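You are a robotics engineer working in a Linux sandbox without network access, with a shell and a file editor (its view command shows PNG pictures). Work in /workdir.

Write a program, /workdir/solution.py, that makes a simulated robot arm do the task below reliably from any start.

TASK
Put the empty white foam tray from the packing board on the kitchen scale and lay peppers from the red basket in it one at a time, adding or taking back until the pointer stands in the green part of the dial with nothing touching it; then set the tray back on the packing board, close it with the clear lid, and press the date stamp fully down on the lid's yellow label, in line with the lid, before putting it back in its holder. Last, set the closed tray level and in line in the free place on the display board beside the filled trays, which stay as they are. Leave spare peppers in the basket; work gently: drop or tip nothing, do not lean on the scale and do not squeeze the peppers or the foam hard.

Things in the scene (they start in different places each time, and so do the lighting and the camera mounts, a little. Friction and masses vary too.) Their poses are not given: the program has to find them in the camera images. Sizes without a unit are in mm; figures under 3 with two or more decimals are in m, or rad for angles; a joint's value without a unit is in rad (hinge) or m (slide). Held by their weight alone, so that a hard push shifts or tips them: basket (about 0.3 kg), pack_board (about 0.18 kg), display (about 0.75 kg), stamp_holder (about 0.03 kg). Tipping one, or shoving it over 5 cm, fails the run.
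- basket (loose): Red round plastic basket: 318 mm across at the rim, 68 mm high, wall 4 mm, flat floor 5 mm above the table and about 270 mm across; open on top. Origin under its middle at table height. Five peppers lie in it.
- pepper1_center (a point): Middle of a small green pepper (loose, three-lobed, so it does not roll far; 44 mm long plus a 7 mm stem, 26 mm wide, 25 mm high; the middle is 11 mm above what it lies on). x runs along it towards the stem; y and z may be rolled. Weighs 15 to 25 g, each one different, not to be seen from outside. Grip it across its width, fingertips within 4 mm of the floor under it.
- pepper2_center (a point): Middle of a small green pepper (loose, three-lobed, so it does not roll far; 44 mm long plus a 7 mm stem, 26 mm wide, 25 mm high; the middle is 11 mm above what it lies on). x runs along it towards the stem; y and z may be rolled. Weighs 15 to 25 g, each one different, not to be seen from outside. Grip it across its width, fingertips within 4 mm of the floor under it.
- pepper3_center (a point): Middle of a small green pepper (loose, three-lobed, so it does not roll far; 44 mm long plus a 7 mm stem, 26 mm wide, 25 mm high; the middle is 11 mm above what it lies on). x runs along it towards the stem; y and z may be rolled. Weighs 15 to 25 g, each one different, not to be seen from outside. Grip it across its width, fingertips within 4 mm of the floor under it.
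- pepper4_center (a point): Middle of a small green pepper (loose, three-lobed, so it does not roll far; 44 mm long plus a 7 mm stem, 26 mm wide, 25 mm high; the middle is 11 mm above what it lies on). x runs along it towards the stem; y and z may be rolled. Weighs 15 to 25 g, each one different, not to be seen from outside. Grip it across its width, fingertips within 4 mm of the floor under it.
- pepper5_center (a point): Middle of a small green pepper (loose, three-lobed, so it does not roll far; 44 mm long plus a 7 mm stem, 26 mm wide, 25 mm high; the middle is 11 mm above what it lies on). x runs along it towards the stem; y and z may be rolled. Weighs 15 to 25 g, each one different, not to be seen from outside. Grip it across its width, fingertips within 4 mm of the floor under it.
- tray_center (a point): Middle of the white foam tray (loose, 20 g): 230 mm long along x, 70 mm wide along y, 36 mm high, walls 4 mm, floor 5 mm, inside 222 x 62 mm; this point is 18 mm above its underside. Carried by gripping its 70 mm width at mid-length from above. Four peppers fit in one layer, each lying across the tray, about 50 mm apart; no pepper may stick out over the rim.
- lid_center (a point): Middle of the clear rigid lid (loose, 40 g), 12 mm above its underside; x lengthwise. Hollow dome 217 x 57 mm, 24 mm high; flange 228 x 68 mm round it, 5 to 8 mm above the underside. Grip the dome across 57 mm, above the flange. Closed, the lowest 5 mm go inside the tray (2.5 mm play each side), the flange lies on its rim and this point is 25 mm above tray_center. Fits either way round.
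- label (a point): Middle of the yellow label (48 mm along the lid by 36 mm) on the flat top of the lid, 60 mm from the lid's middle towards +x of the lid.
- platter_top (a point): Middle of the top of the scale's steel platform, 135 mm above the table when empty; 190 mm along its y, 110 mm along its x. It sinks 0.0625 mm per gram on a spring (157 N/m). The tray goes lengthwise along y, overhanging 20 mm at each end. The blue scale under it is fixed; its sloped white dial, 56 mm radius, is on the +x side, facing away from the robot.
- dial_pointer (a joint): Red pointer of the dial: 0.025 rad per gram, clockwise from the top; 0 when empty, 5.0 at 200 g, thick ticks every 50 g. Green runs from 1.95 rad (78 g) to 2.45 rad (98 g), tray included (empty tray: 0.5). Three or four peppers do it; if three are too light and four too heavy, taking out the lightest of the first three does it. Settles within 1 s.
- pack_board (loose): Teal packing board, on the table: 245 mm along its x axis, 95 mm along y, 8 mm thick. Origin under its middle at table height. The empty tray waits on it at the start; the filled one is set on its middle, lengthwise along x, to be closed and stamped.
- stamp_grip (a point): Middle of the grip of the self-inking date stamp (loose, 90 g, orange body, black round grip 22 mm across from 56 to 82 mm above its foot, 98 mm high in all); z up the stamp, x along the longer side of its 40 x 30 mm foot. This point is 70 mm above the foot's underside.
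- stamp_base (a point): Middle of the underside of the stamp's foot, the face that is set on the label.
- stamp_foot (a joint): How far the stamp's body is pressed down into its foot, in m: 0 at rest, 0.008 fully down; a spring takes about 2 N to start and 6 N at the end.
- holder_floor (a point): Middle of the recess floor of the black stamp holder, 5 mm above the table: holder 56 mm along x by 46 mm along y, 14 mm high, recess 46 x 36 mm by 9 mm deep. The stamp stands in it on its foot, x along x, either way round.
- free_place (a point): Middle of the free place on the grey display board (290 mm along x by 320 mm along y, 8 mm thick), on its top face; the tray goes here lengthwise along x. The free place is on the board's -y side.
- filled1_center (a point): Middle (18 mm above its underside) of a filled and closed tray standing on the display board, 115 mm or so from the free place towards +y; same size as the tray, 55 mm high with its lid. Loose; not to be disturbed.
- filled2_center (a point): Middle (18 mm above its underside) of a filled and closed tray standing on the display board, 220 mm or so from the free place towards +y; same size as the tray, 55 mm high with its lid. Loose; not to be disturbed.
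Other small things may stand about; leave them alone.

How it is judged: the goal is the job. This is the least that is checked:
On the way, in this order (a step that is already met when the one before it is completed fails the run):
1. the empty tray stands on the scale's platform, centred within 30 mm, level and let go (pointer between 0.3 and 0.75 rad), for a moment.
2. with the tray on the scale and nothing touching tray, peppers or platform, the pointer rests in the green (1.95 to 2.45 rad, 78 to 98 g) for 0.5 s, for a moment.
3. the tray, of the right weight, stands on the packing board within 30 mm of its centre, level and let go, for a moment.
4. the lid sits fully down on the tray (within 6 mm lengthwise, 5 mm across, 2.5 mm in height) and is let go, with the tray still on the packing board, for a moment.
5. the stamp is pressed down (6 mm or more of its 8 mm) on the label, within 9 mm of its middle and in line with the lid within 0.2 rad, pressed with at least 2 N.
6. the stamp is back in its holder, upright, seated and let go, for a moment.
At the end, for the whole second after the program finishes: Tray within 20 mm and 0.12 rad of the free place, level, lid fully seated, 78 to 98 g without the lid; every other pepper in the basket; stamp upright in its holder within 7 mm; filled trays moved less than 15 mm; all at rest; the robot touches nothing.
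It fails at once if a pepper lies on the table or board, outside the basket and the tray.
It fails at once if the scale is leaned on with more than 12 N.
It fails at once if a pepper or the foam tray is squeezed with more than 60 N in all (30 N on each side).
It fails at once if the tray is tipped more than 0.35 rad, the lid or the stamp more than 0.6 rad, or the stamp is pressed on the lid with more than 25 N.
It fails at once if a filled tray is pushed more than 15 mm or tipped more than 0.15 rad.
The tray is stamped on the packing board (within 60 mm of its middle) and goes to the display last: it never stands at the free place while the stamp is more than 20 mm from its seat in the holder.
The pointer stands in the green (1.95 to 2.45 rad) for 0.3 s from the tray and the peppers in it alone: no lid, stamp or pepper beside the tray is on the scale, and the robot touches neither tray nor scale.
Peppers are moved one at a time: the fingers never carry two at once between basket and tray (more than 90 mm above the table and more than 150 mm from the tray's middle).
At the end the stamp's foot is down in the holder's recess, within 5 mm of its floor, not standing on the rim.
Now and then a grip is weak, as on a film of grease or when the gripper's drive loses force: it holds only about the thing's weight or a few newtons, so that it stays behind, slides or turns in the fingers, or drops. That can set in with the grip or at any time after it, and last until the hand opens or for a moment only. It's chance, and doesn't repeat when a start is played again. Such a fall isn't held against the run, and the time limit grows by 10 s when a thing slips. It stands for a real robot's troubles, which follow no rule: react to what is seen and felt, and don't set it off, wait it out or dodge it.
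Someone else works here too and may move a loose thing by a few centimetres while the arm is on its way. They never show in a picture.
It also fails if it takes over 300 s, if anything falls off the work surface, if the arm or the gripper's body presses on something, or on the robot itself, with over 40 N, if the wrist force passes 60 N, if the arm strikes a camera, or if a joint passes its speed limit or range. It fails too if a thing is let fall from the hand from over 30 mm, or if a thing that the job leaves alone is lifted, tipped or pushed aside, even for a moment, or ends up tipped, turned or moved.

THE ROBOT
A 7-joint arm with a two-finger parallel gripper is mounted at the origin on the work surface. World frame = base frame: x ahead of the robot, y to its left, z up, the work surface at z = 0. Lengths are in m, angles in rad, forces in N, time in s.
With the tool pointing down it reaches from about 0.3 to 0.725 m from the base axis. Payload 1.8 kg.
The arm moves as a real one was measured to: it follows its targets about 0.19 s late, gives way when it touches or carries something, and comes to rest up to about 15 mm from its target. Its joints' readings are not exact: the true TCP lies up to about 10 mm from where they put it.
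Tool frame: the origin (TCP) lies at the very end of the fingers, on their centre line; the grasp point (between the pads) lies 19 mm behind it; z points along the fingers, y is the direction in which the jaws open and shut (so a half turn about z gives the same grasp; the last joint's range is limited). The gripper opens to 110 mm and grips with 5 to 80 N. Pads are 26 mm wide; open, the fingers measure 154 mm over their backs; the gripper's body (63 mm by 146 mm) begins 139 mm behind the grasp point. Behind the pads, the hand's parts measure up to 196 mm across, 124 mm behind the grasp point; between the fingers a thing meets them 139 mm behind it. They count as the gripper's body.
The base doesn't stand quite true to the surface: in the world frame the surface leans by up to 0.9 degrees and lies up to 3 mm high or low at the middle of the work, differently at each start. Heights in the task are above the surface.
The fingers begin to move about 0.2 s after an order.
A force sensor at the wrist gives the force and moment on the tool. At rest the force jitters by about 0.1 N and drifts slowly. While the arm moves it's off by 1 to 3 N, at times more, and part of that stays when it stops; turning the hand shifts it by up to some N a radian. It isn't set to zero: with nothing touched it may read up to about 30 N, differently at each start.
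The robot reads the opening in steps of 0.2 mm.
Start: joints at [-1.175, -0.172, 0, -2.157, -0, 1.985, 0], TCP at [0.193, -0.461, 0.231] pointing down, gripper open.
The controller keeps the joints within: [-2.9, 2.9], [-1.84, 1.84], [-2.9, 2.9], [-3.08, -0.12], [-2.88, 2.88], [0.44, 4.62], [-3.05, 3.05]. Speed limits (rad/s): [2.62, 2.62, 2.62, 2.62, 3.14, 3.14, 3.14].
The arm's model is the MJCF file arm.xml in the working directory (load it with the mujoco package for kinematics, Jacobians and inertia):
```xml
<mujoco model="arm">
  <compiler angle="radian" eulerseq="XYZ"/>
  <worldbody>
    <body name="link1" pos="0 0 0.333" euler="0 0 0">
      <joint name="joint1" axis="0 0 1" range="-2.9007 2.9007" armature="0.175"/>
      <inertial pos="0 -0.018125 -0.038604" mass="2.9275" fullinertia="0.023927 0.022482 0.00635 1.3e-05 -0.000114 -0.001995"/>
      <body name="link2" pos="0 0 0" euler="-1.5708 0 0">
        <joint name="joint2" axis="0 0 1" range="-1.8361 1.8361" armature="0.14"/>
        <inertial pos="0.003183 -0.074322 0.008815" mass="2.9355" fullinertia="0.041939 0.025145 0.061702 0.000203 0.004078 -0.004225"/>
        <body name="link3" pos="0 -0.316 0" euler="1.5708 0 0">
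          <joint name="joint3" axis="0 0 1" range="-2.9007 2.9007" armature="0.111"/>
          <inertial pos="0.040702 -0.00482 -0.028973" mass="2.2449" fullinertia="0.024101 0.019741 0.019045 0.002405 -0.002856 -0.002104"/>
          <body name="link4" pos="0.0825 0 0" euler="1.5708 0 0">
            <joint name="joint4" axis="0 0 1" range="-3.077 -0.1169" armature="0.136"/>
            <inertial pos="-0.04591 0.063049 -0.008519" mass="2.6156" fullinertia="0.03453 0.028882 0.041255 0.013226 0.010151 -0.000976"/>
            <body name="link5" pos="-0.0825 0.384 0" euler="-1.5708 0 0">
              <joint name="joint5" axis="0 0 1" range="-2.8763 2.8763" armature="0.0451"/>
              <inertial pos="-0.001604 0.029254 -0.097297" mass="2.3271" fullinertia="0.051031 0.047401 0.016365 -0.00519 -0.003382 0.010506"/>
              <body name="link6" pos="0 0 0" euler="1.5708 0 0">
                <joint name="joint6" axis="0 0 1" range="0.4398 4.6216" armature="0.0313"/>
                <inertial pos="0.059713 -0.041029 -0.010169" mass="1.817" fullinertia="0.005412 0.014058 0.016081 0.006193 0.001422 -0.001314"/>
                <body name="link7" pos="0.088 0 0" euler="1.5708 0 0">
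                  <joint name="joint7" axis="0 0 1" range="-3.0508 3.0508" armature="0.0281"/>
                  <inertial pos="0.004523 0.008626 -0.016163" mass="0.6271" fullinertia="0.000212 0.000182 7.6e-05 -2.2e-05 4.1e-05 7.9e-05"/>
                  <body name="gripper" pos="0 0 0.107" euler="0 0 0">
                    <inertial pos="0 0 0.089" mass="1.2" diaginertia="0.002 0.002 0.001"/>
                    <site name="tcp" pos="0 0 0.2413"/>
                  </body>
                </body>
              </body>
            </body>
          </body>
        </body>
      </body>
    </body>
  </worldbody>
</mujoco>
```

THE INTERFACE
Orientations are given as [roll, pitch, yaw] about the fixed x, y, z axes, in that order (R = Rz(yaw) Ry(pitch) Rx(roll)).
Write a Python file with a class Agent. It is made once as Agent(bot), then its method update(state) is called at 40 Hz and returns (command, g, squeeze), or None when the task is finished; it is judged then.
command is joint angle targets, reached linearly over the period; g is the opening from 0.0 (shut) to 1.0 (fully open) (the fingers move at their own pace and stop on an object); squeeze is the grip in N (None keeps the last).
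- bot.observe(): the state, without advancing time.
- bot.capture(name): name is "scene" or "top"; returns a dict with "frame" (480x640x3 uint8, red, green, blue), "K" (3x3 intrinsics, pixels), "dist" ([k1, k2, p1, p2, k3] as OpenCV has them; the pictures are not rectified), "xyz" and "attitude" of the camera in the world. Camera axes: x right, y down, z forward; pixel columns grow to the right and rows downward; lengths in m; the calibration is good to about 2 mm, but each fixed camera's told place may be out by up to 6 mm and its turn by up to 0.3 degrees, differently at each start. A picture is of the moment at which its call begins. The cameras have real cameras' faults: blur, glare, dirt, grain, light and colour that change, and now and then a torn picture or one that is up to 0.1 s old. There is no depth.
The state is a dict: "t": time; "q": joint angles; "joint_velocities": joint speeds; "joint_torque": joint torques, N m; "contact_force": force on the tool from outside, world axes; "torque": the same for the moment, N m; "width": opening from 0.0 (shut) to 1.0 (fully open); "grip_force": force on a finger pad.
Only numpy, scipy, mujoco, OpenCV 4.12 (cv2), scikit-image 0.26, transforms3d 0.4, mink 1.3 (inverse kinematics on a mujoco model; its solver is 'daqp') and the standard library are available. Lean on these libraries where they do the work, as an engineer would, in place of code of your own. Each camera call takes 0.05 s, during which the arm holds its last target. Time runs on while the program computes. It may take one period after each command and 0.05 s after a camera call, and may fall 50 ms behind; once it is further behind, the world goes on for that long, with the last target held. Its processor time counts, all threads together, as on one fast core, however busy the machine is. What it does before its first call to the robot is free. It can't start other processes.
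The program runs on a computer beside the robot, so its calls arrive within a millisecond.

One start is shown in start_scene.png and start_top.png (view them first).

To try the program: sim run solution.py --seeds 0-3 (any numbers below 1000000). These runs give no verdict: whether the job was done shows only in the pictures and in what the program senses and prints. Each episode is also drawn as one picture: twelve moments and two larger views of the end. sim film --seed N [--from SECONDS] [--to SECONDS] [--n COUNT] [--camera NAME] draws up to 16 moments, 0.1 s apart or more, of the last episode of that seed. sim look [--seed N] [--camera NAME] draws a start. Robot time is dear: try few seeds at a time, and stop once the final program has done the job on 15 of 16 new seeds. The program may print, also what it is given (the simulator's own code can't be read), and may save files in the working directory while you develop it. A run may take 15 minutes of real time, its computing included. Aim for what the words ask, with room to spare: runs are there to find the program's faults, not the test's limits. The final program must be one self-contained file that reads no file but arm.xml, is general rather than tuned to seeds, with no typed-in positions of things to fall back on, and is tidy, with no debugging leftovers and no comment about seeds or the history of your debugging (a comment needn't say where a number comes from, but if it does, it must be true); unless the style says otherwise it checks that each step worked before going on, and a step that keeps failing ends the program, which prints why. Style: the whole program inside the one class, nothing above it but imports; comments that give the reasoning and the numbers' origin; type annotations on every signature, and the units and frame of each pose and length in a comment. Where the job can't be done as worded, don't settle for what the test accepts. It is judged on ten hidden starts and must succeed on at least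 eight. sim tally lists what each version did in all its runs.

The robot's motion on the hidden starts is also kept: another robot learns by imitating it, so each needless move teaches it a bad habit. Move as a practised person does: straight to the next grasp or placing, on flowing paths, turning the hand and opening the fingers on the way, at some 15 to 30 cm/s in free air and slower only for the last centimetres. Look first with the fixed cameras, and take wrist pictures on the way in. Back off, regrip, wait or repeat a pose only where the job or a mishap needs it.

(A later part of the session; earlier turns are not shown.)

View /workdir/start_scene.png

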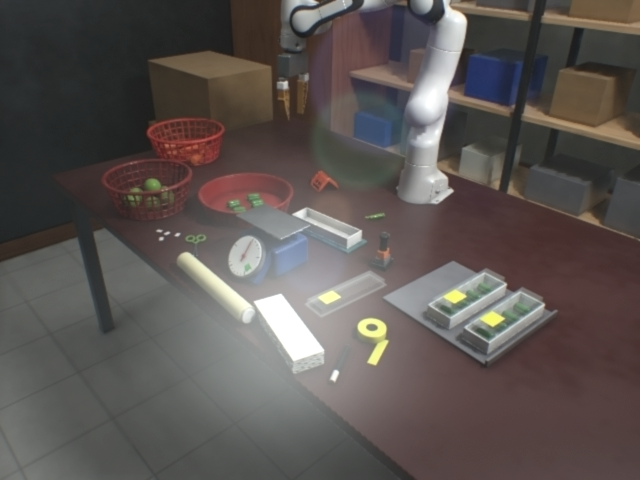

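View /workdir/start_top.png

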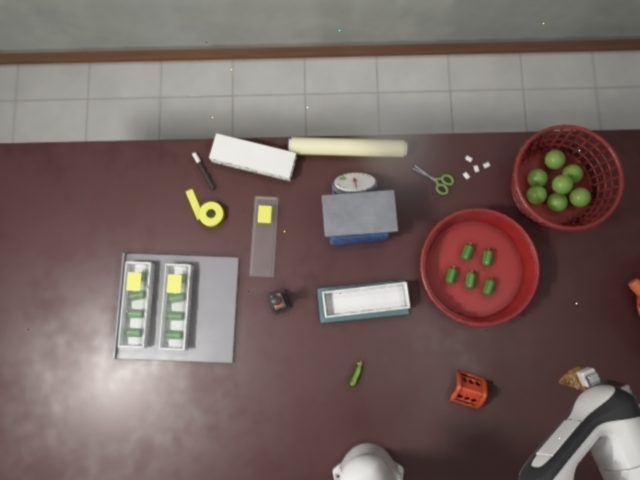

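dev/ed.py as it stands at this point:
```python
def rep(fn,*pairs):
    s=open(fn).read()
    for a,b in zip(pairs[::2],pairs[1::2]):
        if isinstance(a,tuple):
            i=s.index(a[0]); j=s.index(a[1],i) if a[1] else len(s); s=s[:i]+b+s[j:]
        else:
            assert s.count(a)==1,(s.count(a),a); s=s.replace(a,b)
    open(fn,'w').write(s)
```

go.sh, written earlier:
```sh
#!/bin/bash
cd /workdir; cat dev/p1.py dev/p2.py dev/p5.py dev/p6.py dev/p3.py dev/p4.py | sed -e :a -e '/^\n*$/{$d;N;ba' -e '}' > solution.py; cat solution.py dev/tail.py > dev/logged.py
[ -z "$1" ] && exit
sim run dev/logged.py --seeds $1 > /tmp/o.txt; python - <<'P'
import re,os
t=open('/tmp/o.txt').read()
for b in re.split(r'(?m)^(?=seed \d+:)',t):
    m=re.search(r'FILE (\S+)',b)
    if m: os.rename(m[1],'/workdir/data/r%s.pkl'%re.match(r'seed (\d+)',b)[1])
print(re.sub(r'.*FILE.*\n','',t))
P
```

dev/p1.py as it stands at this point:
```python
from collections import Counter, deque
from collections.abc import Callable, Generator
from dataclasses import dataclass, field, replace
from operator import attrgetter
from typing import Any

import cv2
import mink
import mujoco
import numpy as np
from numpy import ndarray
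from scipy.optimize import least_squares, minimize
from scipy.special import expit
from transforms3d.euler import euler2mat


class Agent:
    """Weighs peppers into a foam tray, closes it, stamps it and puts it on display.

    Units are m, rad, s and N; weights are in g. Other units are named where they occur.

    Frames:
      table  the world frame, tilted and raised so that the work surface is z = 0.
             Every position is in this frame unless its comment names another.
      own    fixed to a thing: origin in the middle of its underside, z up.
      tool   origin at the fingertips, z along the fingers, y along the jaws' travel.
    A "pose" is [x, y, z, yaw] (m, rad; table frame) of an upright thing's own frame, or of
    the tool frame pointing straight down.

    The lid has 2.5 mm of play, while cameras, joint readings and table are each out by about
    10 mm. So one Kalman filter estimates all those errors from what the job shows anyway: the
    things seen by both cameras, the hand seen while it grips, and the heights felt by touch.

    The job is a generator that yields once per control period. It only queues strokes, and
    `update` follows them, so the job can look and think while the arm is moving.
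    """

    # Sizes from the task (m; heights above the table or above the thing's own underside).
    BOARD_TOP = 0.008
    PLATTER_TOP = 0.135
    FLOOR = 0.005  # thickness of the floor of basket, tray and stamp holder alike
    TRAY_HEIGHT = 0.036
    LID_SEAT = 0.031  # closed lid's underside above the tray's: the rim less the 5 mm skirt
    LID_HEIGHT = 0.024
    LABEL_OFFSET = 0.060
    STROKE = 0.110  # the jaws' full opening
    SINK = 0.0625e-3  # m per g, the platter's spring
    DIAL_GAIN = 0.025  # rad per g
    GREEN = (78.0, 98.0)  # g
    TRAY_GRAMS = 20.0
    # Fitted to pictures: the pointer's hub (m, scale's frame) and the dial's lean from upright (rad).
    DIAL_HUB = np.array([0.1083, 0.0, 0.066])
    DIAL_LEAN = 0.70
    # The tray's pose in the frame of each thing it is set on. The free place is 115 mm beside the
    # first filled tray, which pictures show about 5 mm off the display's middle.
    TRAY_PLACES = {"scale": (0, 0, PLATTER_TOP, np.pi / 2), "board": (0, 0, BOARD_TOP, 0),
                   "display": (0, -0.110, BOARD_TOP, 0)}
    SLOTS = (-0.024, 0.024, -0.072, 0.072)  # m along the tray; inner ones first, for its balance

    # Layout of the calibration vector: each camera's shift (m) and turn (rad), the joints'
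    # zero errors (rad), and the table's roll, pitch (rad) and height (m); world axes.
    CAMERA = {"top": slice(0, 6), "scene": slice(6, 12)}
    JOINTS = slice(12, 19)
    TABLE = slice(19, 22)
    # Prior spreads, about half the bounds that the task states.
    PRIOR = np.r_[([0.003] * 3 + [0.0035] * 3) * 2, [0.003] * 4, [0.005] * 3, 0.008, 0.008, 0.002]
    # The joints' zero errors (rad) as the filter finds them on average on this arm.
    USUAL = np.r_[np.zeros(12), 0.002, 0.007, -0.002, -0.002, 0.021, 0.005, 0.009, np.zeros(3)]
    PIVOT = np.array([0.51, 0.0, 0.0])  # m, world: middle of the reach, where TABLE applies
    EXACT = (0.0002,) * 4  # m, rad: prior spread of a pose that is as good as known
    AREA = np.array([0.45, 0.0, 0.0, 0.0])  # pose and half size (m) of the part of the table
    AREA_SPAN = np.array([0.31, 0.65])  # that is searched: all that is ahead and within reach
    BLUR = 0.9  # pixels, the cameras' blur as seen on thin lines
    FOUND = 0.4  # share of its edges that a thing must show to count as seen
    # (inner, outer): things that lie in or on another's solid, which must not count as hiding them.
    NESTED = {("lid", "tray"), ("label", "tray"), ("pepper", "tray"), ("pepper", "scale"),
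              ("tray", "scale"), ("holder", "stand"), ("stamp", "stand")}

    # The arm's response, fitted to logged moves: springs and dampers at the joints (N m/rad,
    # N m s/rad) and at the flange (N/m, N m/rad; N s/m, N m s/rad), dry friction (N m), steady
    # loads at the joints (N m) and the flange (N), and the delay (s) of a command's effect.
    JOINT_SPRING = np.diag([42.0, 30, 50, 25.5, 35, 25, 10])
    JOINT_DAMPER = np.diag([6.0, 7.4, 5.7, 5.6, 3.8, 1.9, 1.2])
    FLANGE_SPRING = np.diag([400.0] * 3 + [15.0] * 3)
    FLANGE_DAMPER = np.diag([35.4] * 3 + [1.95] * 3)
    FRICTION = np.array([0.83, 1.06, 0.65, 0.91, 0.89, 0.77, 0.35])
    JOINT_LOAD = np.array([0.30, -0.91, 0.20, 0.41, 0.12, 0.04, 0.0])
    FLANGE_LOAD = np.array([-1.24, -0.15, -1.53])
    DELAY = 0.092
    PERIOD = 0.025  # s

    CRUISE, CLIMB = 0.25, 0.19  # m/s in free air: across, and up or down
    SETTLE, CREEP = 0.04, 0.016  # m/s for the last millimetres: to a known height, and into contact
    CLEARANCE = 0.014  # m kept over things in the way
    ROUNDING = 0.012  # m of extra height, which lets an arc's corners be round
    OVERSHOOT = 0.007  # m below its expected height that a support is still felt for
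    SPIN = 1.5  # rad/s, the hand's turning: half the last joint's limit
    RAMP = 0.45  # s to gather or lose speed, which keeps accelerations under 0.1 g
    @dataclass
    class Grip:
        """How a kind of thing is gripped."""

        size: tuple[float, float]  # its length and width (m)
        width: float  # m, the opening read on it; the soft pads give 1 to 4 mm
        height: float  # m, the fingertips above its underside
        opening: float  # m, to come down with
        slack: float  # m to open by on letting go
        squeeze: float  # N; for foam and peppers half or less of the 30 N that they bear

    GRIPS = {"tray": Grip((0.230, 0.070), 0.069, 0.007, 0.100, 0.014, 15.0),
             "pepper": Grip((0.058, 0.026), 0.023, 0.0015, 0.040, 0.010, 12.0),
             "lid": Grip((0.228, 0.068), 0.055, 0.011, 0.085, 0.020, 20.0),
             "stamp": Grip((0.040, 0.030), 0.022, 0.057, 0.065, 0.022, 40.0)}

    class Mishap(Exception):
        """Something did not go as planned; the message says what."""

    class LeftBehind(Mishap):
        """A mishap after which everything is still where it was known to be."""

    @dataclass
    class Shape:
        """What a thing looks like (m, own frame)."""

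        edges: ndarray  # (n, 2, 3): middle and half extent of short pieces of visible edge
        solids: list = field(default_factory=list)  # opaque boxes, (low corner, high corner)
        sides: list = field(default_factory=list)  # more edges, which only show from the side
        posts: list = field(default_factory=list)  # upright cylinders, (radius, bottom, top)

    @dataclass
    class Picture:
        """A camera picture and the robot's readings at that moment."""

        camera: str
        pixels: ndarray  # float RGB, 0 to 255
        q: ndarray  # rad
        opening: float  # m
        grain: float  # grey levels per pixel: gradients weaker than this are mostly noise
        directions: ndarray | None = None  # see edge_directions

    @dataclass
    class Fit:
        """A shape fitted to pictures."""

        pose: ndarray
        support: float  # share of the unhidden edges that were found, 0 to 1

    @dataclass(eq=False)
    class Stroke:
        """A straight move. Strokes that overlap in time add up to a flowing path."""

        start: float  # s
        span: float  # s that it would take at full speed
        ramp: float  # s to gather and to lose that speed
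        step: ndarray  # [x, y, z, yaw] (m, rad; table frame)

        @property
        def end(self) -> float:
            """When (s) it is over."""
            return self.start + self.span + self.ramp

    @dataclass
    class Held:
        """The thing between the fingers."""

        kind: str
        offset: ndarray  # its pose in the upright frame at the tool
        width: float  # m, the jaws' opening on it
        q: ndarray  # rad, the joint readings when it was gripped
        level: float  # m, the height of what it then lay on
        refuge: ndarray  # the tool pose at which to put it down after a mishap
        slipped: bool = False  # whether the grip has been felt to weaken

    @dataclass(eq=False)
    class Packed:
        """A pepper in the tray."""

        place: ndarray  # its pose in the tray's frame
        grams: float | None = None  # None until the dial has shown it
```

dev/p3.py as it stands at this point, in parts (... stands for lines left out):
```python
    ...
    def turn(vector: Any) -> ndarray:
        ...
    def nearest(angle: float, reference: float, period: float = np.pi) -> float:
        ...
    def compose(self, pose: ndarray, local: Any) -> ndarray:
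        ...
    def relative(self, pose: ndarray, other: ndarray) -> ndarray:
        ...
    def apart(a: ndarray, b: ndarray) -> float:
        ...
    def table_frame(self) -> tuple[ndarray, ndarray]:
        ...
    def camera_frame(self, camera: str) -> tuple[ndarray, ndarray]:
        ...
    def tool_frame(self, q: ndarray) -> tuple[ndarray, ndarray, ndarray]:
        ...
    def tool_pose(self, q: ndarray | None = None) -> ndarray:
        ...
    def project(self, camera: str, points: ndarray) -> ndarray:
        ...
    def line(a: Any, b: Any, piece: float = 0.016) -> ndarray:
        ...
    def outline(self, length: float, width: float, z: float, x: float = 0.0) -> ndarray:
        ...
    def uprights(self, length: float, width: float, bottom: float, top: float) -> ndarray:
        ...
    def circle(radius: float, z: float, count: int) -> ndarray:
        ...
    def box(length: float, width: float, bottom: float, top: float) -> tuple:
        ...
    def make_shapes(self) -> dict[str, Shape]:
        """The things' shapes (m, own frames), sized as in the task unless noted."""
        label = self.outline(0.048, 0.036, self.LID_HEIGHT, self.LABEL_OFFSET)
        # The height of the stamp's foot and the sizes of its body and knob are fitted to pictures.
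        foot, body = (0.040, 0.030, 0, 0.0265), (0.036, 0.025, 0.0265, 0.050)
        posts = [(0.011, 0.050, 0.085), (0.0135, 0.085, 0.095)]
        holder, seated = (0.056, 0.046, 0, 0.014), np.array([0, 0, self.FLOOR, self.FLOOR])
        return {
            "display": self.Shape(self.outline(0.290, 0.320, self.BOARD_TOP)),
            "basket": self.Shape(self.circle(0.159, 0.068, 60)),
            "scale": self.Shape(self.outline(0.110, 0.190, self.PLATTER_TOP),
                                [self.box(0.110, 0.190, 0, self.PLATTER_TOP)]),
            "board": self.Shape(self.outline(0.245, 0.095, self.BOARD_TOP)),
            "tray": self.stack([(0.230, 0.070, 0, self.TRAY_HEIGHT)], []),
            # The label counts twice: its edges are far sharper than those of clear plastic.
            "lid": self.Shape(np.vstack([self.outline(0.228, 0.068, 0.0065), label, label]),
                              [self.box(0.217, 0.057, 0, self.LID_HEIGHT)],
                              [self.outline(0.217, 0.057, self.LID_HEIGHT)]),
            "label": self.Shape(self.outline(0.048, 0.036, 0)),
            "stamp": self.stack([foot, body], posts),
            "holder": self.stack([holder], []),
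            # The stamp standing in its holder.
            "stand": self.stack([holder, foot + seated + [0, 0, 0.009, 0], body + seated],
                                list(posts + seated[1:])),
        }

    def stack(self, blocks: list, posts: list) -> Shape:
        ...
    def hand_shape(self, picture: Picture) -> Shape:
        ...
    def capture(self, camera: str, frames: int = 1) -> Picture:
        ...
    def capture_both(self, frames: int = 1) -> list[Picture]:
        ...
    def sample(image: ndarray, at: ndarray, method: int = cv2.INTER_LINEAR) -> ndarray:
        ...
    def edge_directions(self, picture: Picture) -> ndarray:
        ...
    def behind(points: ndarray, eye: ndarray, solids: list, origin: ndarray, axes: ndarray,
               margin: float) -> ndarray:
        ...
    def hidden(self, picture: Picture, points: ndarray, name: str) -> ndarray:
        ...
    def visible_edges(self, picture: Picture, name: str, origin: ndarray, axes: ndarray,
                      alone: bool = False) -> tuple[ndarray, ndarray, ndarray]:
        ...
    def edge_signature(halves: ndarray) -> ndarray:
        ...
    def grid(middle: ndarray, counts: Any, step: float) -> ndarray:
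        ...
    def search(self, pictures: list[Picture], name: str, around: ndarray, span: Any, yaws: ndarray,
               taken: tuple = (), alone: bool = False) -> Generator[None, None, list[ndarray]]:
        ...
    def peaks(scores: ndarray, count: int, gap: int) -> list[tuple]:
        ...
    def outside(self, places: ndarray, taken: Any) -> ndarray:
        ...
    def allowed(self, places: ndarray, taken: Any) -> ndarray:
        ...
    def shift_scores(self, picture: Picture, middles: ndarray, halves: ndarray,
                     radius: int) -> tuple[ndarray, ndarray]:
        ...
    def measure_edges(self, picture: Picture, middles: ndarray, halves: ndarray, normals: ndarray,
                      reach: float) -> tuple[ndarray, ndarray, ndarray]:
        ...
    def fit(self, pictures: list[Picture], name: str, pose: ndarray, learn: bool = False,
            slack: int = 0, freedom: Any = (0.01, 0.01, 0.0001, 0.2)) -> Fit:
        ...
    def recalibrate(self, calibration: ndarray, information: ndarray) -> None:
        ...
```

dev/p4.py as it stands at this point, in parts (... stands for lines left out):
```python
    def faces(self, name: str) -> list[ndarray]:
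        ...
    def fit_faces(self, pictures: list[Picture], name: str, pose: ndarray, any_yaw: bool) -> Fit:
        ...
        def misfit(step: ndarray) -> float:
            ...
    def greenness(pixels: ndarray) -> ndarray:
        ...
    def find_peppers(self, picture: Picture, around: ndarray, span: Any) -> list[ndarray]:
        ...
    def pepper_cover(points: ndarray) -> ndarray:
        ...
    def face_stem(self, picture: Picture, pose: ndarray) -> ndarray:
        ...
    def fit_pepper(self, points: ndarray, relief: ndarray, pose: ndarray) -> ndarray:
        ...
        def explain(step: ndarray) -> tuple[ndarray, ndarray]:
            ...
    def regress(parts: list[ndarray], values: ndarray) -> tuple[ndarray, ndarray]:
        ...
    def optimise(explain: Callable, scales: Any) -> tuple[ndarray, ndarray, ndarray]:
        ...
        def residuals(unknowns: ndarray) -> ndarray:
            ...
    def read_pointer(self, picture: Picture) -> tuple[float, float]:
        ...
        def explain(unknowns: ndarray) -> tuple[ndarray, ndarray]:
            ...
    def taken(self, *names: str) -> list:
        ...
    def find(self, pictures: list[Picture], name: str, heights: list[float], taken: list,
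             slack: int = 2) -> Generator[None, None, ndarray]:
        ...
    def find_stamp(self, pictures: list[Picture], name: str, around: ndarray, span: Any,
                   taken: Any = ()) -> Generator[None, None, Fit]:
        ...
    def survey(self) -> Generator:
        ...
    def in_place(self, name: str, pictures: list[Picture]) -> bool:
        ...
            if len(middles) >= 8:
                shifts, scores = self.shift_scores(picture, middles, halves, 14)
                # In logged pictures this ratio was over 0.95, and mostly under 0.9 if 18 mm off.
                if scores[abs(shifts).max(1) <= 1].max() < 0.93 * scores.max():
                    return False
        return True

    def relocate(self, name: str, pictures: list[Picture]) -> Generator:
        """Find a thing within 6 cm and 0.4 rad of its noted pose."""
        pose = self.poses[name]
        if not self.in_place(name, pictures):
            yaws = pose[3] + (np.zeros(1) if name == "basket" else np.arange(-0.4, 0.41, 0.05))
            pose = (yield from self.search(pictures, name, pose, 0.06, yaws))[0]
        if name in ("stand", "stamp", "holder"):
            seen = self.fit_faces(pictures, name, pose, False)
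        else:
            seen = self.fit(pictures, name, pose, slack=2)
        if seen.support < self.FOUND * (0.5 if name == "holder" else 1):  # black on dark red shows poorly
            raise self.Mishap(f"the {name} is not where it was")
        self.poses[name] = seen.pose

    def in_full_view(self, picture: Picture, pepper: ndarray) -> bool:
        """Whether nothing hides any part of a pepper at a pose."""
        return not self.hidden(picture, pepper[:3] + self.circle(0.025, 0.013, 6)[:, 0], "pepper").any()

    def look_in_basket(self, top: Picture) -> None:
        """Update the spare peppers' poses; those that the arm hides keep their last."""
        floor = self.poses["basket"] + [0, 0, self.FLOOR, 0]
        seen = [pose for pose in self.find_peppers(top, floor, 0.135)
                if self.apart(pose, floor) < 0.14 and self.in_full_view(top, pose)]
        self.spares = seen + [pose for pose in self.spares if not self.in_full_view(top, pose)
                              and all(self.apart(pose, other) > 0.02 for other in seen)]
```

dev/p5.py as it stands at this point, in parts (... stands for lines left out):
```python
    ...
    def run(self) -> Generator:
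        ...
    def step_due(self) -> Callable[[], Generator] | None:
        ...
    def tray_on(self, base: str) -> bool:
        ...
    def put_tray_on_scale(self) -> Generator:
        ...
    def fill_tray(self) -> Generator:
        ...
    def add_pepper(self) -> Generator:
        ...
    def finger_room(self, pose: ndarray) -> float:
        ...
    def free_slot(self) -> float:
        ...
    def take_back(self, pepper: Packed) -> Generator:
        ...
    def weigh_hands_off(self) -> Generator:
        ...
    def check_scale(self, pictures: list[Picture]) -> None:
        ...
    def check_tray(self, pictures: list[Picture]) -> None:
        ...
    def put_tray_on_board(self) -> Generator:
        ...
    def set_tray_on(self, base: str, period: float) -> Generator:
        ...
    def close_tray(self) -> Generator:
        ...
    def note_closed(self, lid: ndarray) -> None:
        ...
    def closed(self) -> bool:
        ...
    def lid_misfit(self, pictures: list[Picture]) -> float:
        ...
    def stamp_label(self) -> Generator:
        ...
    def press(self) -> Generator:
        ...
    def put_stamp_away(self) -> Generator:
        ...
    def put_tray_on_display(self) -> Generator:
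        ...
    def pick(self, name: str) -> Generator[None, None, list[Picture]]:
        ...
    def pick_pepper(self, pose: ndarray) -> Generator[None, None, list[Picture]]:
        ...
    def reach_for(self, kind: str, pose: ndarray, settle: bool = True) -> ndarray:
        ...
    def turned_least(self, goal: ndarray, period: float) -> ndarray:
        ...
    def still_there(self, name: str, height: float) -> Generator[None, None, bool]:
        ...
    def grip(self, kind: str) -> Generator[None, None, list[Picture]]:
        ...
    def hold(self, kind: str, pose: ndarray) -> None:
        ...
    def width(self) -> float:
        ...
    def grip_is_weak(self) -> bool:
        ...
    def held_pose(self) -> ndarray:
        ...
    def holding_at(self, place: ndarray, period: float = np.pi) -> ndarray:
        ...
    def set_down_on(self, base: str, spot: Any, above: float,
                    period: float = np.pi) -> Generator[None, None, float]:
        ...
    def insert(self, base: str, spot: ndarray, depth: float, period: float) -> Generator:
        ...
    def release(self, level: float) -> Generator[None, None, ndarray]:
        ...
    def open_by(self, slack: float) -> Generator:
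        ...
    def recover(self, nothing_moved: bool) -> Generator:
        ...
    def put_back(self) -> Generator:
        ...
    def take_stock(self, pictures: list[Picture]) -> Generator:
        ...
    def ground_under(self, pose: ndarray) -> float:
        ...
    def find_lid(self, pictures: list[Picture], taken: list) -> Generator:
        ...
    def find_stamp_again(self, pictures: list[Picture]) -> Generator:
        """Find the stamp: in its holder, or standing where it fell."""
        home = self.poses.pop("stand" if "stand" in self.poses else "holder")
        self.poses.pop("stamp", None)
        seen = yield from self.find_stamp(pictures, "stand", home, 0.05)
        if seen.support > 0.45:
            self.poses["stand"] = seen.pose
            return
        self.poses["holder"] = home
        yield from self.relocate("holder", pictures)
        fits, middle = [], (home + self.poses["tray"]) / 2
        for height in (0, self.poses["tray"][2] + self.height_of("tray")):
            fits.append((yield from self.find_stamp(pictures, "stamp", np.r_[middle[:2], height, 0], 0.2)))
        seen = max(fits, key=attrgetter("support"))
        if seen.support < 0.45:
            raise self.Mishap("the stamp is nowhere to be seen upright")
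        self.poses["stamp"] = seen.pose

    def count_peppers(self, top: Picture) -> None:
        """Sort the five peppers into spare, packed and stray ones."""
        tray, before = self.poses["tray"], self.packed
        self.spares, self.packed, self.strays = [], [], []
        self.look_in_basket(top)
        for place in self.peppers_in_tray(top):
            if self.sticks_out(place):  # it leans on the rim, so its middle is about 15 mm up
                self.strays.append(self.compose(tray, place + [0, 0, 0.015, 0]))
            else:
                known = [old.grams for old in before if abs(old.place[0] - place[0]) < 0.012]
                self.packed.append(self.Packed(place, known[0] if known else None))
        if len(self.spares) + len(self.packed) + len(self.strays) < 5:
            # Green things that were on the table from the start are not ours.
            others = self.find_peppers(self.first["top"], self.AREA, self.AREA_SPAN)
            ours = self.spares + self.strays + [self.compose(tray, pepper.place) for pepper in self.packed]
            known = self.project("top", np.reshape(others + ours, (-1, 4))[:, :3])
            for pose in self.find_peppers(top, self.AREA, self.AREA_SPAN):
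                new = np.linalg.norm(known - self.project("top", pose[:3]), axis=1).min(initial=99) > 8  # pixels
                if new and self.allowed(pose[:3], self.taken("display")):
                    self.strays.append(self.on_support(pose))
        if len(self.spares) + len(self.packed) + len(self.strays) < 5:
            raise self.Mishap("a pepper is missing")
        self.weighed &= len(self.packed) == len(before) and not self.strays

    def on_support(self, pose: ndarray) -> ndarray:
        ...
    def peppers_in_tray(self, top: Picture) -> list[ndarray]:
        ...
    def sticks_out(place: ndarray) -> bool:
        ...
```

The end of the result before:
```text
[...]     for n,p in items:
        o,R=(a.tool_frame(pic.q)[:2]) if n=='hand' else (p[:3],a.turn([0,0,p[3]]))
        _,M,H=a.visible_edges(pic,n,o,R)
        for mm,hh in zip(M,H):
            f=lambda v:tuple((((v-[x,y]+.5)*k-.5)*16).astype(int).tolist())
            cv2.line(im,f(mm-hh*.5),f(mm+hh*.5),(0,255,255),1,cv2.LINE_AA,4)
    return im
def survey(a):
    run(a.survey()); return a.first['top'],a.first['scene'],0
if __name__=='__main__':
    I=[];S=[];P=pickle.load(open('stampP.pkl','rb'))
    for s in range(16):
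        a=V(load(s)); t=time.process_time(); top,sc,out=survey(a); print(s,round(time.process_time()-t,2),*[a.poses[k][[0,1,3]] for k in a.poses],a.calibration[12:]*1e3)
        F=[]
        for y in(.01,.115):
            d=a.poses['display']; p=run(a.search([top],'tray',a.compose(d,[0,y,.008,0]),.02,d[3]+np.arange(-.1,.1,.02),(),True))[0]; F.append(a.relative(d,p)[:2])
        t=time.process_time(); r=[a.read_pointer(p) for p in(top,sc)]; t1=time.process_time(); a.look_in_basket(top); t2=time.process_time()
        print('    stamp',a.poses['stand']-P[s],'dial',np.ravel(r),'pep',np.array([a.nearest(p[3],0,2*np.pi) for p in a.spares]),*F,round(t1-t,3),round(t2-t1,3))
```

```bash
cd /workdir/dev && sed -n 38,340p p5.py
```

```text
        return np.hypot(x, y) < distance and abs(z) < 0.02 and abs(self.nearest(yaw, 0)) < angle

    def put_tray_on_scale(self) -> Generator:
        """Set the tray on the platter; the next look at the dial checks it."""
        yield from self.pick("tray")
        # The platter's spring is far too soft to feel, so it is met by height alone.
        place = self.compose(self.poses["scale"], self.TRAY_PLACES["scale"])
        place[2] -= self.SINK * self.reading
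        self.travel(self.holding_at(place), 0.003, self.SETTLE)
        yield from self.arrive()
        self.poses["tray"] = yield from self.release(place[2])

    def fill_tray(self) -> Generator:
        """Add or take back peppers until the pointer rests in the green."""
        low, high = self.GREEN
        margin = 0.9  # g inside the green: about three times a reading's error
        for _ in range(12):
            unweighed = sum(pepper.grams is None for pepper in self.packed)
            # Waiting for the dial is pointless while even a 25 g pepper would leave it short.
            if self.strays or self.reading + 25 * unweighed < low:
                yield from self.add_pepper()
                continue
            if unweighed:
                yield from self.weigh_hands_off()
            lightest = min(self.packed, key=attrgetter("grams"))
            room_without = self.reading - lightest.grams - low
            if self.reading < low + margin and len(self.packed) < 4:
                yield from self.add_pepper()
            elif high - self.reading < min(margin, max(room_without, 0)):
                yield from self.take_back(lightest)
                margin /= 3  # there may be no better choice than this one
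            else:
                self.weighed = True
                return
        raise self.Mishap("no choice of peppers brings the pointer into the green")

    def add_pepper(self) -> Generator:
        """Lay one more pepper across the tray: a fallen one if there is one, else a spare."""
        if self.strays:
            yield from self.pick_pepper(self.strays[0])
        else:
            self.look_in_basket(self.capture("top"))
            if not self.spares:
                raise self.Mishap("no pepper is to be seen in the basket")
            # With the hand in the basket, both cameras see the scale at rest.
            self.check_scale((yield from self.pick_pepper(max(self.spares, key=self.finger_room))))
        tray = self.poses["tray"]
        place = self.compose(tray, [self.free_slot(), 0, self.FLOOR - 0.001, np.pi / 2])  # it sinks 1 mm
        place[3] = self.nearest(place[3], self.held_pose()[3])
        place = self.compose(place, [-0.003, 0, 0, 0])  # back by about half the stem
        source = self.held_pose()
        self.travel(self.holding_at(place, 2 * np.pi), 0.004, self.SETTLE)
        yield from self.arrive()
        place = yield from self.release(tray[2] + self.FLOOR)
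        self.packed.append(self.Packed(self.relative(tray, place)))
        self.spares = [pose for pose in self.spares if self.apart(pose, source) > 0.015]
        del self.strays[:1]

    def finger_room(self, pose: ndarray) -> float:
        """How far (m) the fingers stay from other peppers' axes and the wall when gripping a spare."""
        fingers = [self.compose(pose, [x, y, 0, 0]) for x in (-0.013, 0.013) for y in (-0.028, 0.028)]
        others = [self.compose(other, [x, 0, 0, 0])
                  for other in self.spares if other is not pose for x in (-0.012, 0, 0.012)]
        return min([self.apart(finger, other) for finger in fingers for other in others]
                   + [0.14 - self.apart(finger, self.poses["basket"]) for finger in fingers])

    def free_slot(self) -> float:
        """Where (m along the tray) the next pepper goes."""
        slots = np.r_[self.SLOTS, np.arange(-0.076, 0.077, 0.004)]
        gaps = np.full(len(slots), 0.016)  # m beside the pepper: all that a finger needs
        for x, _, _, yaw in (pepper.place for pepper in self.packed):
            gaps = np.minimum(gaps, abs(slots - x) - 0.026 - 0.014 * abs(np.cos(yaw)))
        if gaps.max() < 0.004:
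            raise self.Mishap("the tray has no room for the pepper")
        return slots[gaps.argmax()]

    def take_back(self, pepper: Packed) -> Generator:
        """Return a pepper from the tray to a free spot in the basket."""
        pose = self.compose(self.poses["tray"], pepper.place)
        top, _ = yield from self.pick_pepper(pose)
        self.look_in_basket(top)
        rings = [self.circle(radius, self.FLOOR, 16)[:, 0] for radius in (0.03, 0.06, 0.08)]
        spots = self.poses["basket"][:3] + np.vstack(rings)
        # 60 mm from the others is room enough; of such spots the nearest wins.
        merits = [min([0.06] + [self.apart(spot, other) for other in self.spares])
                  - 0.01 * self.apart(spot, pose) for spot in spots]
        yield from self.touch_down(self.holding_at(np.r_[spots[np.argmax(merits)], pose[3]]), 0.005)
        self.packed.remove(pepper)
        self.spares.append((yield from self.release(self.FLOOR)))
        self.check_scale([self.capture("top"), self.capture("scene", 3)])

    def weigh_hands_off(self) -> Generator:
        """Take the hand out of the tray and read the dial once it has settled."""
        clear = self.destination()
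        clear[2] = self.poses["tray"][2] + self.TRAY_HEIGHT + self.CLEARANCE + self.ROUNDING
        if self.dial_dazzles:  # only the top camera can read it, so the arm must leave its view
            way = (self.poses["basket"] - self.poses["scale"])[:2]
            clear[:2] = self.poses["scale"][:2] + 0.2 * way / np.linalg.norm(way)
        self.travel(clear)
        yield from self.pause(0.9)  # the rest of the dial's second: the fingers took 0.1 s to open
        yield from self.arrive()
        self.check_scale([self.capture("top" if self.dial_dazzles else "scene", 4)])

    def check_scale(self, pictures: list[Picture]) -> None:
        """Read the dial, check it against what should be on the scale, and note new weights."""
        grams, errors = np.array([self.read_pointer(picture) for picture in pictures]).T
        if pictures[-1].camera == "scene":
            self.dial_dazzles = errors[-1] > max(0.8, 1.5 * min(errors[:-1], default=1))
        if errors.min() > 2:
            raise self.Mishap("the dial cannot be read")
        agree = abs(grams - grams[errors.argmin()]) < 4
        reading = float(np.average(grams, weights=agree * errors ** -2))
        new = [pepper for pepper in self.packed if pepper.grams is None]
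        added = reading - self.TRAY_GRAMS - sum(pepper.grams or 0 for pepper in self.packed)
        if not 15 * len(new) - 6 < added < 25 * len(new) + 6:  # a pepper weighs 15 to 25 g
            for pepper in self.packed:
                pepper.grams = None
            raise self.Mishap(f"the dial shows {reading:.0f} g for the tray and {len(self.packed)} peppers")
        for pepper in new:
            pepper.grams = added / len(new)
        self.reading = reading
        self.poses["tray"][2] = self.PLATTER_TOP - self.SINK * reading
        if len(pictures) > 1:
            self.check_tray(pictures)

    def check_tray(self, pictures: list[Picture]) -> None:
        """Check that the tray stands where it was left, and refine its place lengthwise.

        Across, and in yaw, the jaws set it more exactly than the cameras can see.
        """
        tray = self.poses["tray"]
        seen = self.fit(pictures, "tray", tray, slack=4)
        along, across, _, yaw = self.relative(tray, seen.pose)
        if seen.support < self.FOUND or abs(along) > 0.010 or abs(across) > 0.005 or abs(yaw) > 0.05:
            raise self.Mishap("the tray is not where it was left")
        self.poses["tray"] = self.compose(tray, [0.7 * along, 0, 0, 0])  # the old value still counts

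    def put_tray_on_board(self) -> Generator:
        """Set the filled tray on the middle of the packing board."""
        yield from self.pick("tray")
        yield from self.set_tray_on("board", np.pi)

    def set_tray_on(self, base: str, period: float) -> Generator:
        """Set the held tray in its place on a board, give or take `period` (rad), and let go."""
        height = yield from self.set_down_on(base, self.TRAY_PLACES[base], 0.007, period)
        doubtful = self.held.slipped or abs(height) > 0.005
        self.poses["tray"] = yield from self.release(self.BOARD_TOP)
        if doubtful:
            self.rise(0.095)
            yield from self.arrive()
            yield from self.relocate("tray", self.capture_both(3))

    def close_tray(self) -> Generator:
        """Seat the lid, its label at the end nearer the stamp."""
        pictures = self.capture_both()
        if not self.in_place("lid", pictures):
            yield from self.relocate("lid", pictures)
        pictures = yield from self.pick("lid")
        self.held.refuge = self.holding_at(self.lid_home)
        self.check_tray(pictures)
        if any(self.sticks_out(place) for place in self.peppers_in_tray(pictures[0])):
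            raise self.Mishap("a pepper lies on the tray's rim")
        turn = np.pi * (self.relative(self.poses["tray"], self.poses["stand"])[0] < 0)
        yield from self.insert("tray", np.array([0, 0, self.LID_SEAT, turn]), 0.005, 2 * np.pi)
        lid = yield from self.release(self.poses["tray"][2] + self.LID_SEAT)
        self.note_closed(lid)
        if self.lid_misfit(self.capture_both()) > self.LID_TOLERANCE:
            raise self.Mishap("the lid is not seated")

    def note_closed(self, lid: ndarray) -> None:
        """From now on treat the lid, at this pose, as a part of the tray."""
        self.lid_on_tray = self.relative(self.poses["tray"], lid)
        self.poses.pop("lid", None)

    @property
    def closed(self) -> bool:
        """Whether the lid is seated on the tray."""
        return "lid" not in self.poses

    def lid_misfit(self, pictures: list[Picture]) -> float:
        """How far (m) the label shows from where a seated lid has it; 0 if glare or the arm hides it."""
        seat = self.compose(self.poses["tray"], [0, 0, self.LID_SEAT, self.nearest(0, self.lid_on_tray[3])])
        label = self.compose(seat, [self.LABEL_OFFSET, 0, self.LID_HEIGHT, 0])
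        yellows = []
        for picture in pictures:
            red, green, blue = cv2.split(picture.pixels)
            yellow = np.minimum(red, green) - blue
            near = self.sample(yellow, self.project(picture.camera, self.grid(label, (15, 15), 0.003)))
            edges, _, _ = self.visible_edges(picture, "label", label[:3], self.turn([0, 0, label[3]]))
            if len(edges) >= 8:
                if np.percentile(near, 92) - np.median(near) > max(3 * picture.grain, 8):
                    yellows.append(replace(picture, pixels=cv2.merge([yellow] * 3), directions=None))
                elif self.sample(blue, self.project(picture.camera, label[None, None, :3])) < 225:
                    return np.inf  # in plain view, and not yellow
        if not yellows:
            return 0.0
        seen = self.fit(yellows, "label", label, slack=10, freedom=(0.01, 0.01, 0.01, 0.01))
        return abs(self.relative(label, seen.pose)[:3]).max()

    def stamp_label(self) -> Generator:
        """Press the stamp on the label, in line with the lid, and put it back."""
        yield from self.pick("stand")
        self.poses["holder"] = self.poses.pop("stand")
        label = self.compose(self.lid_on_tray, [self.LABEL_OFFSET, 0, self.LID_HEIGHT, 0])
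        yield from self.set_down_on("tray", label, 0.006)
        yield from self.press()
        self.stamped = True
        yield from self.put_stamp_away()

    def press(self) -> Generator:
        """Press the held stamp, which stands on the label, down to its stop."""
        if self.grip_is_weak():
            raise self.LeftBehind("the grip is too weak to press the stamp")
        start, trim, force = self.tool_pose()[2], self.trim, 0.0
        self.queue([0, 0, -0.026, 0], 1.2, 0.15)  # its 8 mm, and what the soft arm gives way
        while self.moving() and force < 10:  # N: past the spring's 6 N, far from the 25 N allowed
            yield
            force = min(self.forces[-1][2], self.forces[-2][2]) - self.unloaded
        self.brake(0.05)
        for _ in range(8):  # 0.2 s for the ink
            yield
        depth, self.trim = start - self.tool_pose()[2], trim
        if force < 8 or depth < 0.006:
            raise self.LeftBehind(f"the stamp went down only {1000 * depth:.0f} mm, at {force:.0f} N")

    def put_stamp_away(self) -> Generator:
        """Stand the stamp in its holder."""
        if not self.held:
            yield from self.pick("stamp")
        yield from self.insert("holder", np.array([0, 0, self.FLOOR, 0]), 0.009, np.pi)
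        self.poses["stand"] = yield from self.release(0.0)
        self.poses.pop("stamp", None)
        del self.poses["holder"]

    def put_tray_on_display(self) -> Generator:
        """Set the closed tray in the free place, lift the hand clear and check the result."""
        yield from self.pick("tray")
        # The filled trays have their labels towards the display's +x; match them if it is as quick.
        self.held.offset[3] += self.nearest(0, self.lid_on_tray[3])
        self.lid_on_tray = np.array([0, 0, self.LID_SEAT, 0])
        matching = self.holding_at(self.compose(self.poses["display"], self.TRAY_PLACES["display"]), 2 * np.pi)
        yield from self.set_tray_on("display", np.pi * (2 if abs(matching - self.tool_pose())[3] < 2 else 1))
        self.rise(0.11)
        yield from self.arrive()
        pictures = self.capture_both(3)
        self.check_tray(pictures)
        if self.lid_misfit(pictures) > self.LID_TOLERANCE:
            raise self.Mishap("the lid is not seated")

    # ------------------------------------------------------------------ picking and placing

    def pick(self, name: str) -> Generator[None, None, list[Picture]]:
        """Grip the tray, the lid or the stamp; returns pictures taken with the hand at rest."""
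        kind = "stamp" if name == "stand" else name
        inset = np.array([0, 0, self.FLOOR * (name == "stand"), 0])  # from the holder to the stamp
        # A part-filled tray is held towards its heavy end, but with the pads still on its middle.
        moment = sum(pepper.place[0] * (pepper.grams or 20) for pepper in self.packed) * (name == "tray")
        balance = np.clip(moment / (self.reading + 40 * self.closed), -0.012, 0.012)
        self.reach_for(kind, self.compose(self.poses[name], inset + [balance, 0, 0, 0]))
        if not (yield from self.still_there(name, self.height_of(name) - self.GRIPS[kind].height)):
            self.reach_for(kind, self.compose(self.poses[name], inset + [balance, 0, 0, 0]))
        pictures = yield from self.grip(kind)
        self.hold(kind, self.poses[name] + inset)
        return pictures

    def pick_pepper(self, pose: ndarray) -> Generator[None, None, list[Picture]]:
        """Grip the pepper at a pose; returns pictures taken with the hand at rest."""
        in_basket = self.apart(pose, self.poses["basket"]) < 0.14
        feel = in_basket and not self.floor_felt
        goal = self.reach_for("pepper", pose + [0, 0, 0.004 * feel, 0], not feel)
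        if in_basket and not (yield from self.still_there("basket", 0.025)):
            self.travel(goal)
        if feel:  # the cameras give the floor's height only to 3 mm, so it is felt once
            height = yield from self.touch_down(np.r_[goal[:2], self.FLOOR, goal[3]], goal[2] - self.FLOOR)
            if abs(height) < 0.006:
                self.learn_height(self.FLOOR)
            self.floor_felt = True
            self.queue([0, 0, 0.0015, 0], 0.01, 0.15)  # so that the fingers close freely
        pictures = yield from self.grip("pepper")
        self.hold("pepper", pose)
        return pictures

    def reach_for(self, kind: str, pose: ndarray, settle: bool = True) -> ndarray:
        """Queue the move to grip a thing at a pose, and return the tool pose that it ends at."""
        grip = self.GRIPS[kind]
        goal = self.turned_least(pose + [0, 0, grip.height, 0], np.pi)
        if kind == "stamp":  # its grip is round
            goal[3] = self.destination()[3]
        self.squeeze, self.last_opening = grip.squeeze, grip.opening
        if abs((goal - self.destination()) * [1, 1, 1, 0.1]).max() > 0.006:  # else it is a mere regrip
            self.travel(goal, 0.003 * settle, self.SETTLE, grip.opening)
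        return goal

    def turned_least(self, goal: ndarray, period: float) -> ndarray:
        """A tool pose turned by whole periods (rad) to need little turning and keep joint 7 midway."""
        bearing = np.arctan2(goal[1], goal[0])
        yaw = self.nearest(goal[3], 0.75 * self.destination()[3] + 0.25 * bearing, period)
        if abs(yaw - bearing) > 2.7:  # joint 7 ends at 3.05 rad
            yaw = self.nearest(yaw, bearing, period)
        return np.r_[goal[:3], yaw]

    def still_there(self, name: str, height: float) -> Generator[None, None, bool]:
        """Glance at a thing just before coming down to it, in case someone has moved it.
```

```bash
cd /workdir/dev && export OMP_NUM_THREADS=1 && python v.py > /tmp/v0.txt; cat > /tmp/e.py <<'E'
import sys; sys.path.insert(0,'.')
from ed import rep
rep('p1.py','''    SLOTS = (''','''    LID_TOLERANCE = 0.006  # m that a seated lid may seem off: its 2.5 mm of play and the cameras' error
    SLOTS = (''','''under 0.1 g
''','''under 0.1 g

''')
rep('p3.py','''            "tray": self.stack([(0.230, 0.070, 0, self.TRAY_HEIGHT)], []),
''','''            # Even from above, the foot of the tray's near wall shows beside its rim.
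            "tray": self.Shape(np.vstack([self.outline(*tray[:2], z) for z in (self.TRAY_HEIGHT, 0)]),
                               [self.box(*tray)], [self.uprights(*tray)]),
''','''        return {
            "display"''','''        tray = 0.230, 0.070, 0, self.TRAY_HEIGHT
        return {
            "display"''')
rep('p4.py',('    def relocate(','    def in_full_view'),'''    def relocate(self, name: str, pictures: list[Picture]) -> Generator:
        """Find a thing within 6 cm and 0.4 rad of its noted pose.

        That pose came from a clear view or from the jaws, so only a plainly better one replaces it.
        """
        noted = pose = self.poses[name]
        unmoved = self.in_place(name, pictures)
        if not unmoved:
            yaws = pose[3] + (np.zeros(1) if name == "basket" else np.arange(-0.4, 0.41, 0.05))
            pose = (yield from self.search(pictures, name, pose, 0.06, yaws))[0]
        small = name in ("stand", "stamp", "holder")
        seen = self.fit_faces(pictures, name, pose, False) if small else self.fit(pictures, name, pose)
        before = self.fit(pictures, name, noted, freedom=self.EXACT)
        if not unmoved and max(seen.support, before.support) < self.FOUND * (0.5 if small else 0.75):
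            raise self.Mishap(f"the {name} is not where it was")
        differs = self.apart(seen.pose, noted) > 0.004 or abs(seen.pose - noted)[3] > (0.15 if small else 0.03)
        if differs and seen.support > before.support:
            self.poses[name] = seen.pose

''')
rep('p5.py','''        seen = self.fit(pictures, "tray", tray, slack=4)
        along, across, _, yaw = self.relative(tray, seen.pose)
        if seen.support < self.FOUND or abs(along) > 0.010 or abs(across) > 0.005 or abs(yaw) > 0.05:
            raise self.Mishap("the tray is not where it was left")
        self.poses["tray"] = self.compose(tray, [0.7 * along, 0, 0, 0])  # the old value still counts
''','''        seen = self.fit(pictures, "tray", tray)
        along, across, _, yaw = self.relative(tray, seen.pose)
        if not self.in_place("tray", pictures) or abs(across) > 0.008 or abs(yaw) > 0.05:
            raise self.Mishap("the tray is not where it was left")
        if seen.support > self.FOUND:
            self.poses["tray"] = self.compose(tray, [0.7 * along, 0, 0, 0])  # the old value still counts
''',
('        home = self.poses.pop("stand" if','    def count_peppers'),'''        if "stand" in self.poses:  # it has not been lifted
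            yield from self.relocate("stand", pictures)
            return
        home = self.poses["holder"]
        self.poses.pop("stamp", None)
        best = stand = yield from self.find_stamp(pictures, "stand", home, 0.05)
        if stand.support < 0.5:
            middle, taken = (home + self.poses["tray"])[:2] / 2, [(stand.pose, 0.02, 0.02)]
            for height in (0, self.poses["tray"][2] + self.height_of("tray")):
                seen = yield from self.find_stamp(pictures, "stamp", np.r_[middle, height, 0], 0.2, taken)
                if seen.support > best.support and self.apart(seen.pose, home) > 0.01:
                    best = seen
        if best.support < 0.75 * self.FOUND:
            raise self.Mishap("the stamp is nowhere to be seen upright")
        if best is stand:
            self.poses["stand"] = stand.pose
            del self.poses["holder"]
        else:
            self.poses["stamp"] = best.pose
            yield from self.relocate("holder", pictures)

''',
'''        if len(self.spares) + len(self.packed) + len(self.strays) < 5:
            raise self.Mishap("a pepper is missing")
''','''        # Glare on the white foam can hide a packed pepper: one seen nowhere else is still there.
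        unseen = [old for old in before if all(abs(old.place - new.place)[0] > 0.02 for new in self.packed)]
        self.packed += unseen[:max(5 - len(self.spares) - len(self.packed) - len(self.strays), 0)]
''')
E
python /tmp/e.py && ./go.sh && python v.py > /tmp/v1.txt; paste -d'\n' /tmp/v0.txt /tmp/v1.txt | cut -c1-260 | head -70; cat ip.py
```

```text
unused {'CREEP', 'Grip'}
from rl import *
import sys
rng=np.random.default_rng(0); R={}
def ratio(a,c,n,pose):
    _,M,H=a.visible_edges(c,n,pose[:3],a.turn([0,0,pose[3]]))
    if len(M)<8: return np.nan,np.nan
    sh=np.mgrid[-14:15,-14:15].reshape(2,-1).T; sg=a.edge_signature(H); f=(a.sample(cv2.GaussianBlur(a.edge_directions(c),(0,0),.8),M+sh[:,None])*sg).sum(2); near=np.linalg.norm(sh,axis=1)<1.5
    w=1/np.sqrt(((sg@sg.T)>.8).sum(1)+2); o=[]
    for s in(f.sum(1),f@w): o.append(s[near].max()/s.max())
    return o
for s in map(int,sys.argv[1:]):
    d=rload(s); a=agent(d); ev=[(float(e.split()[0]),e.split()[2]) for e in d['EV'] if 'in_place' in e]
    for p in d['PICS']:
        if p['why']=='still_there' and len(p['shots'])==1 and p['st']['t']<(57 if s in(2,4) else 999):
            n=min(ev,key=lambda e:abs(e[0]-p['st']['t']))[1]; c=pic(a,p); r=ratio(a,c,n,a.poses[n])
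            m=[ratio(a,c,n,a.poses[n]+[.018*np.cos(t),.018*np.sin(t),0,0]) for t in np.arange(0,6.2,.4)]
            R.setdefault(n,[]).append((s,r,m))
for n,v in R.items():
    print(n,[s for s,_,_ in v]); 
    for k in(0,1): print('   still',np.round([r[k] for _,r,_ in v],2),'moved pct 50/80/95/100',np.nanpercentile([x[k] for _,_,m in v for x in m],[50,80,95,100]).round(2))
undefined {'ramp', 'span', 'start'}
paste: /tmp/v1.txt: No such file or directory
```

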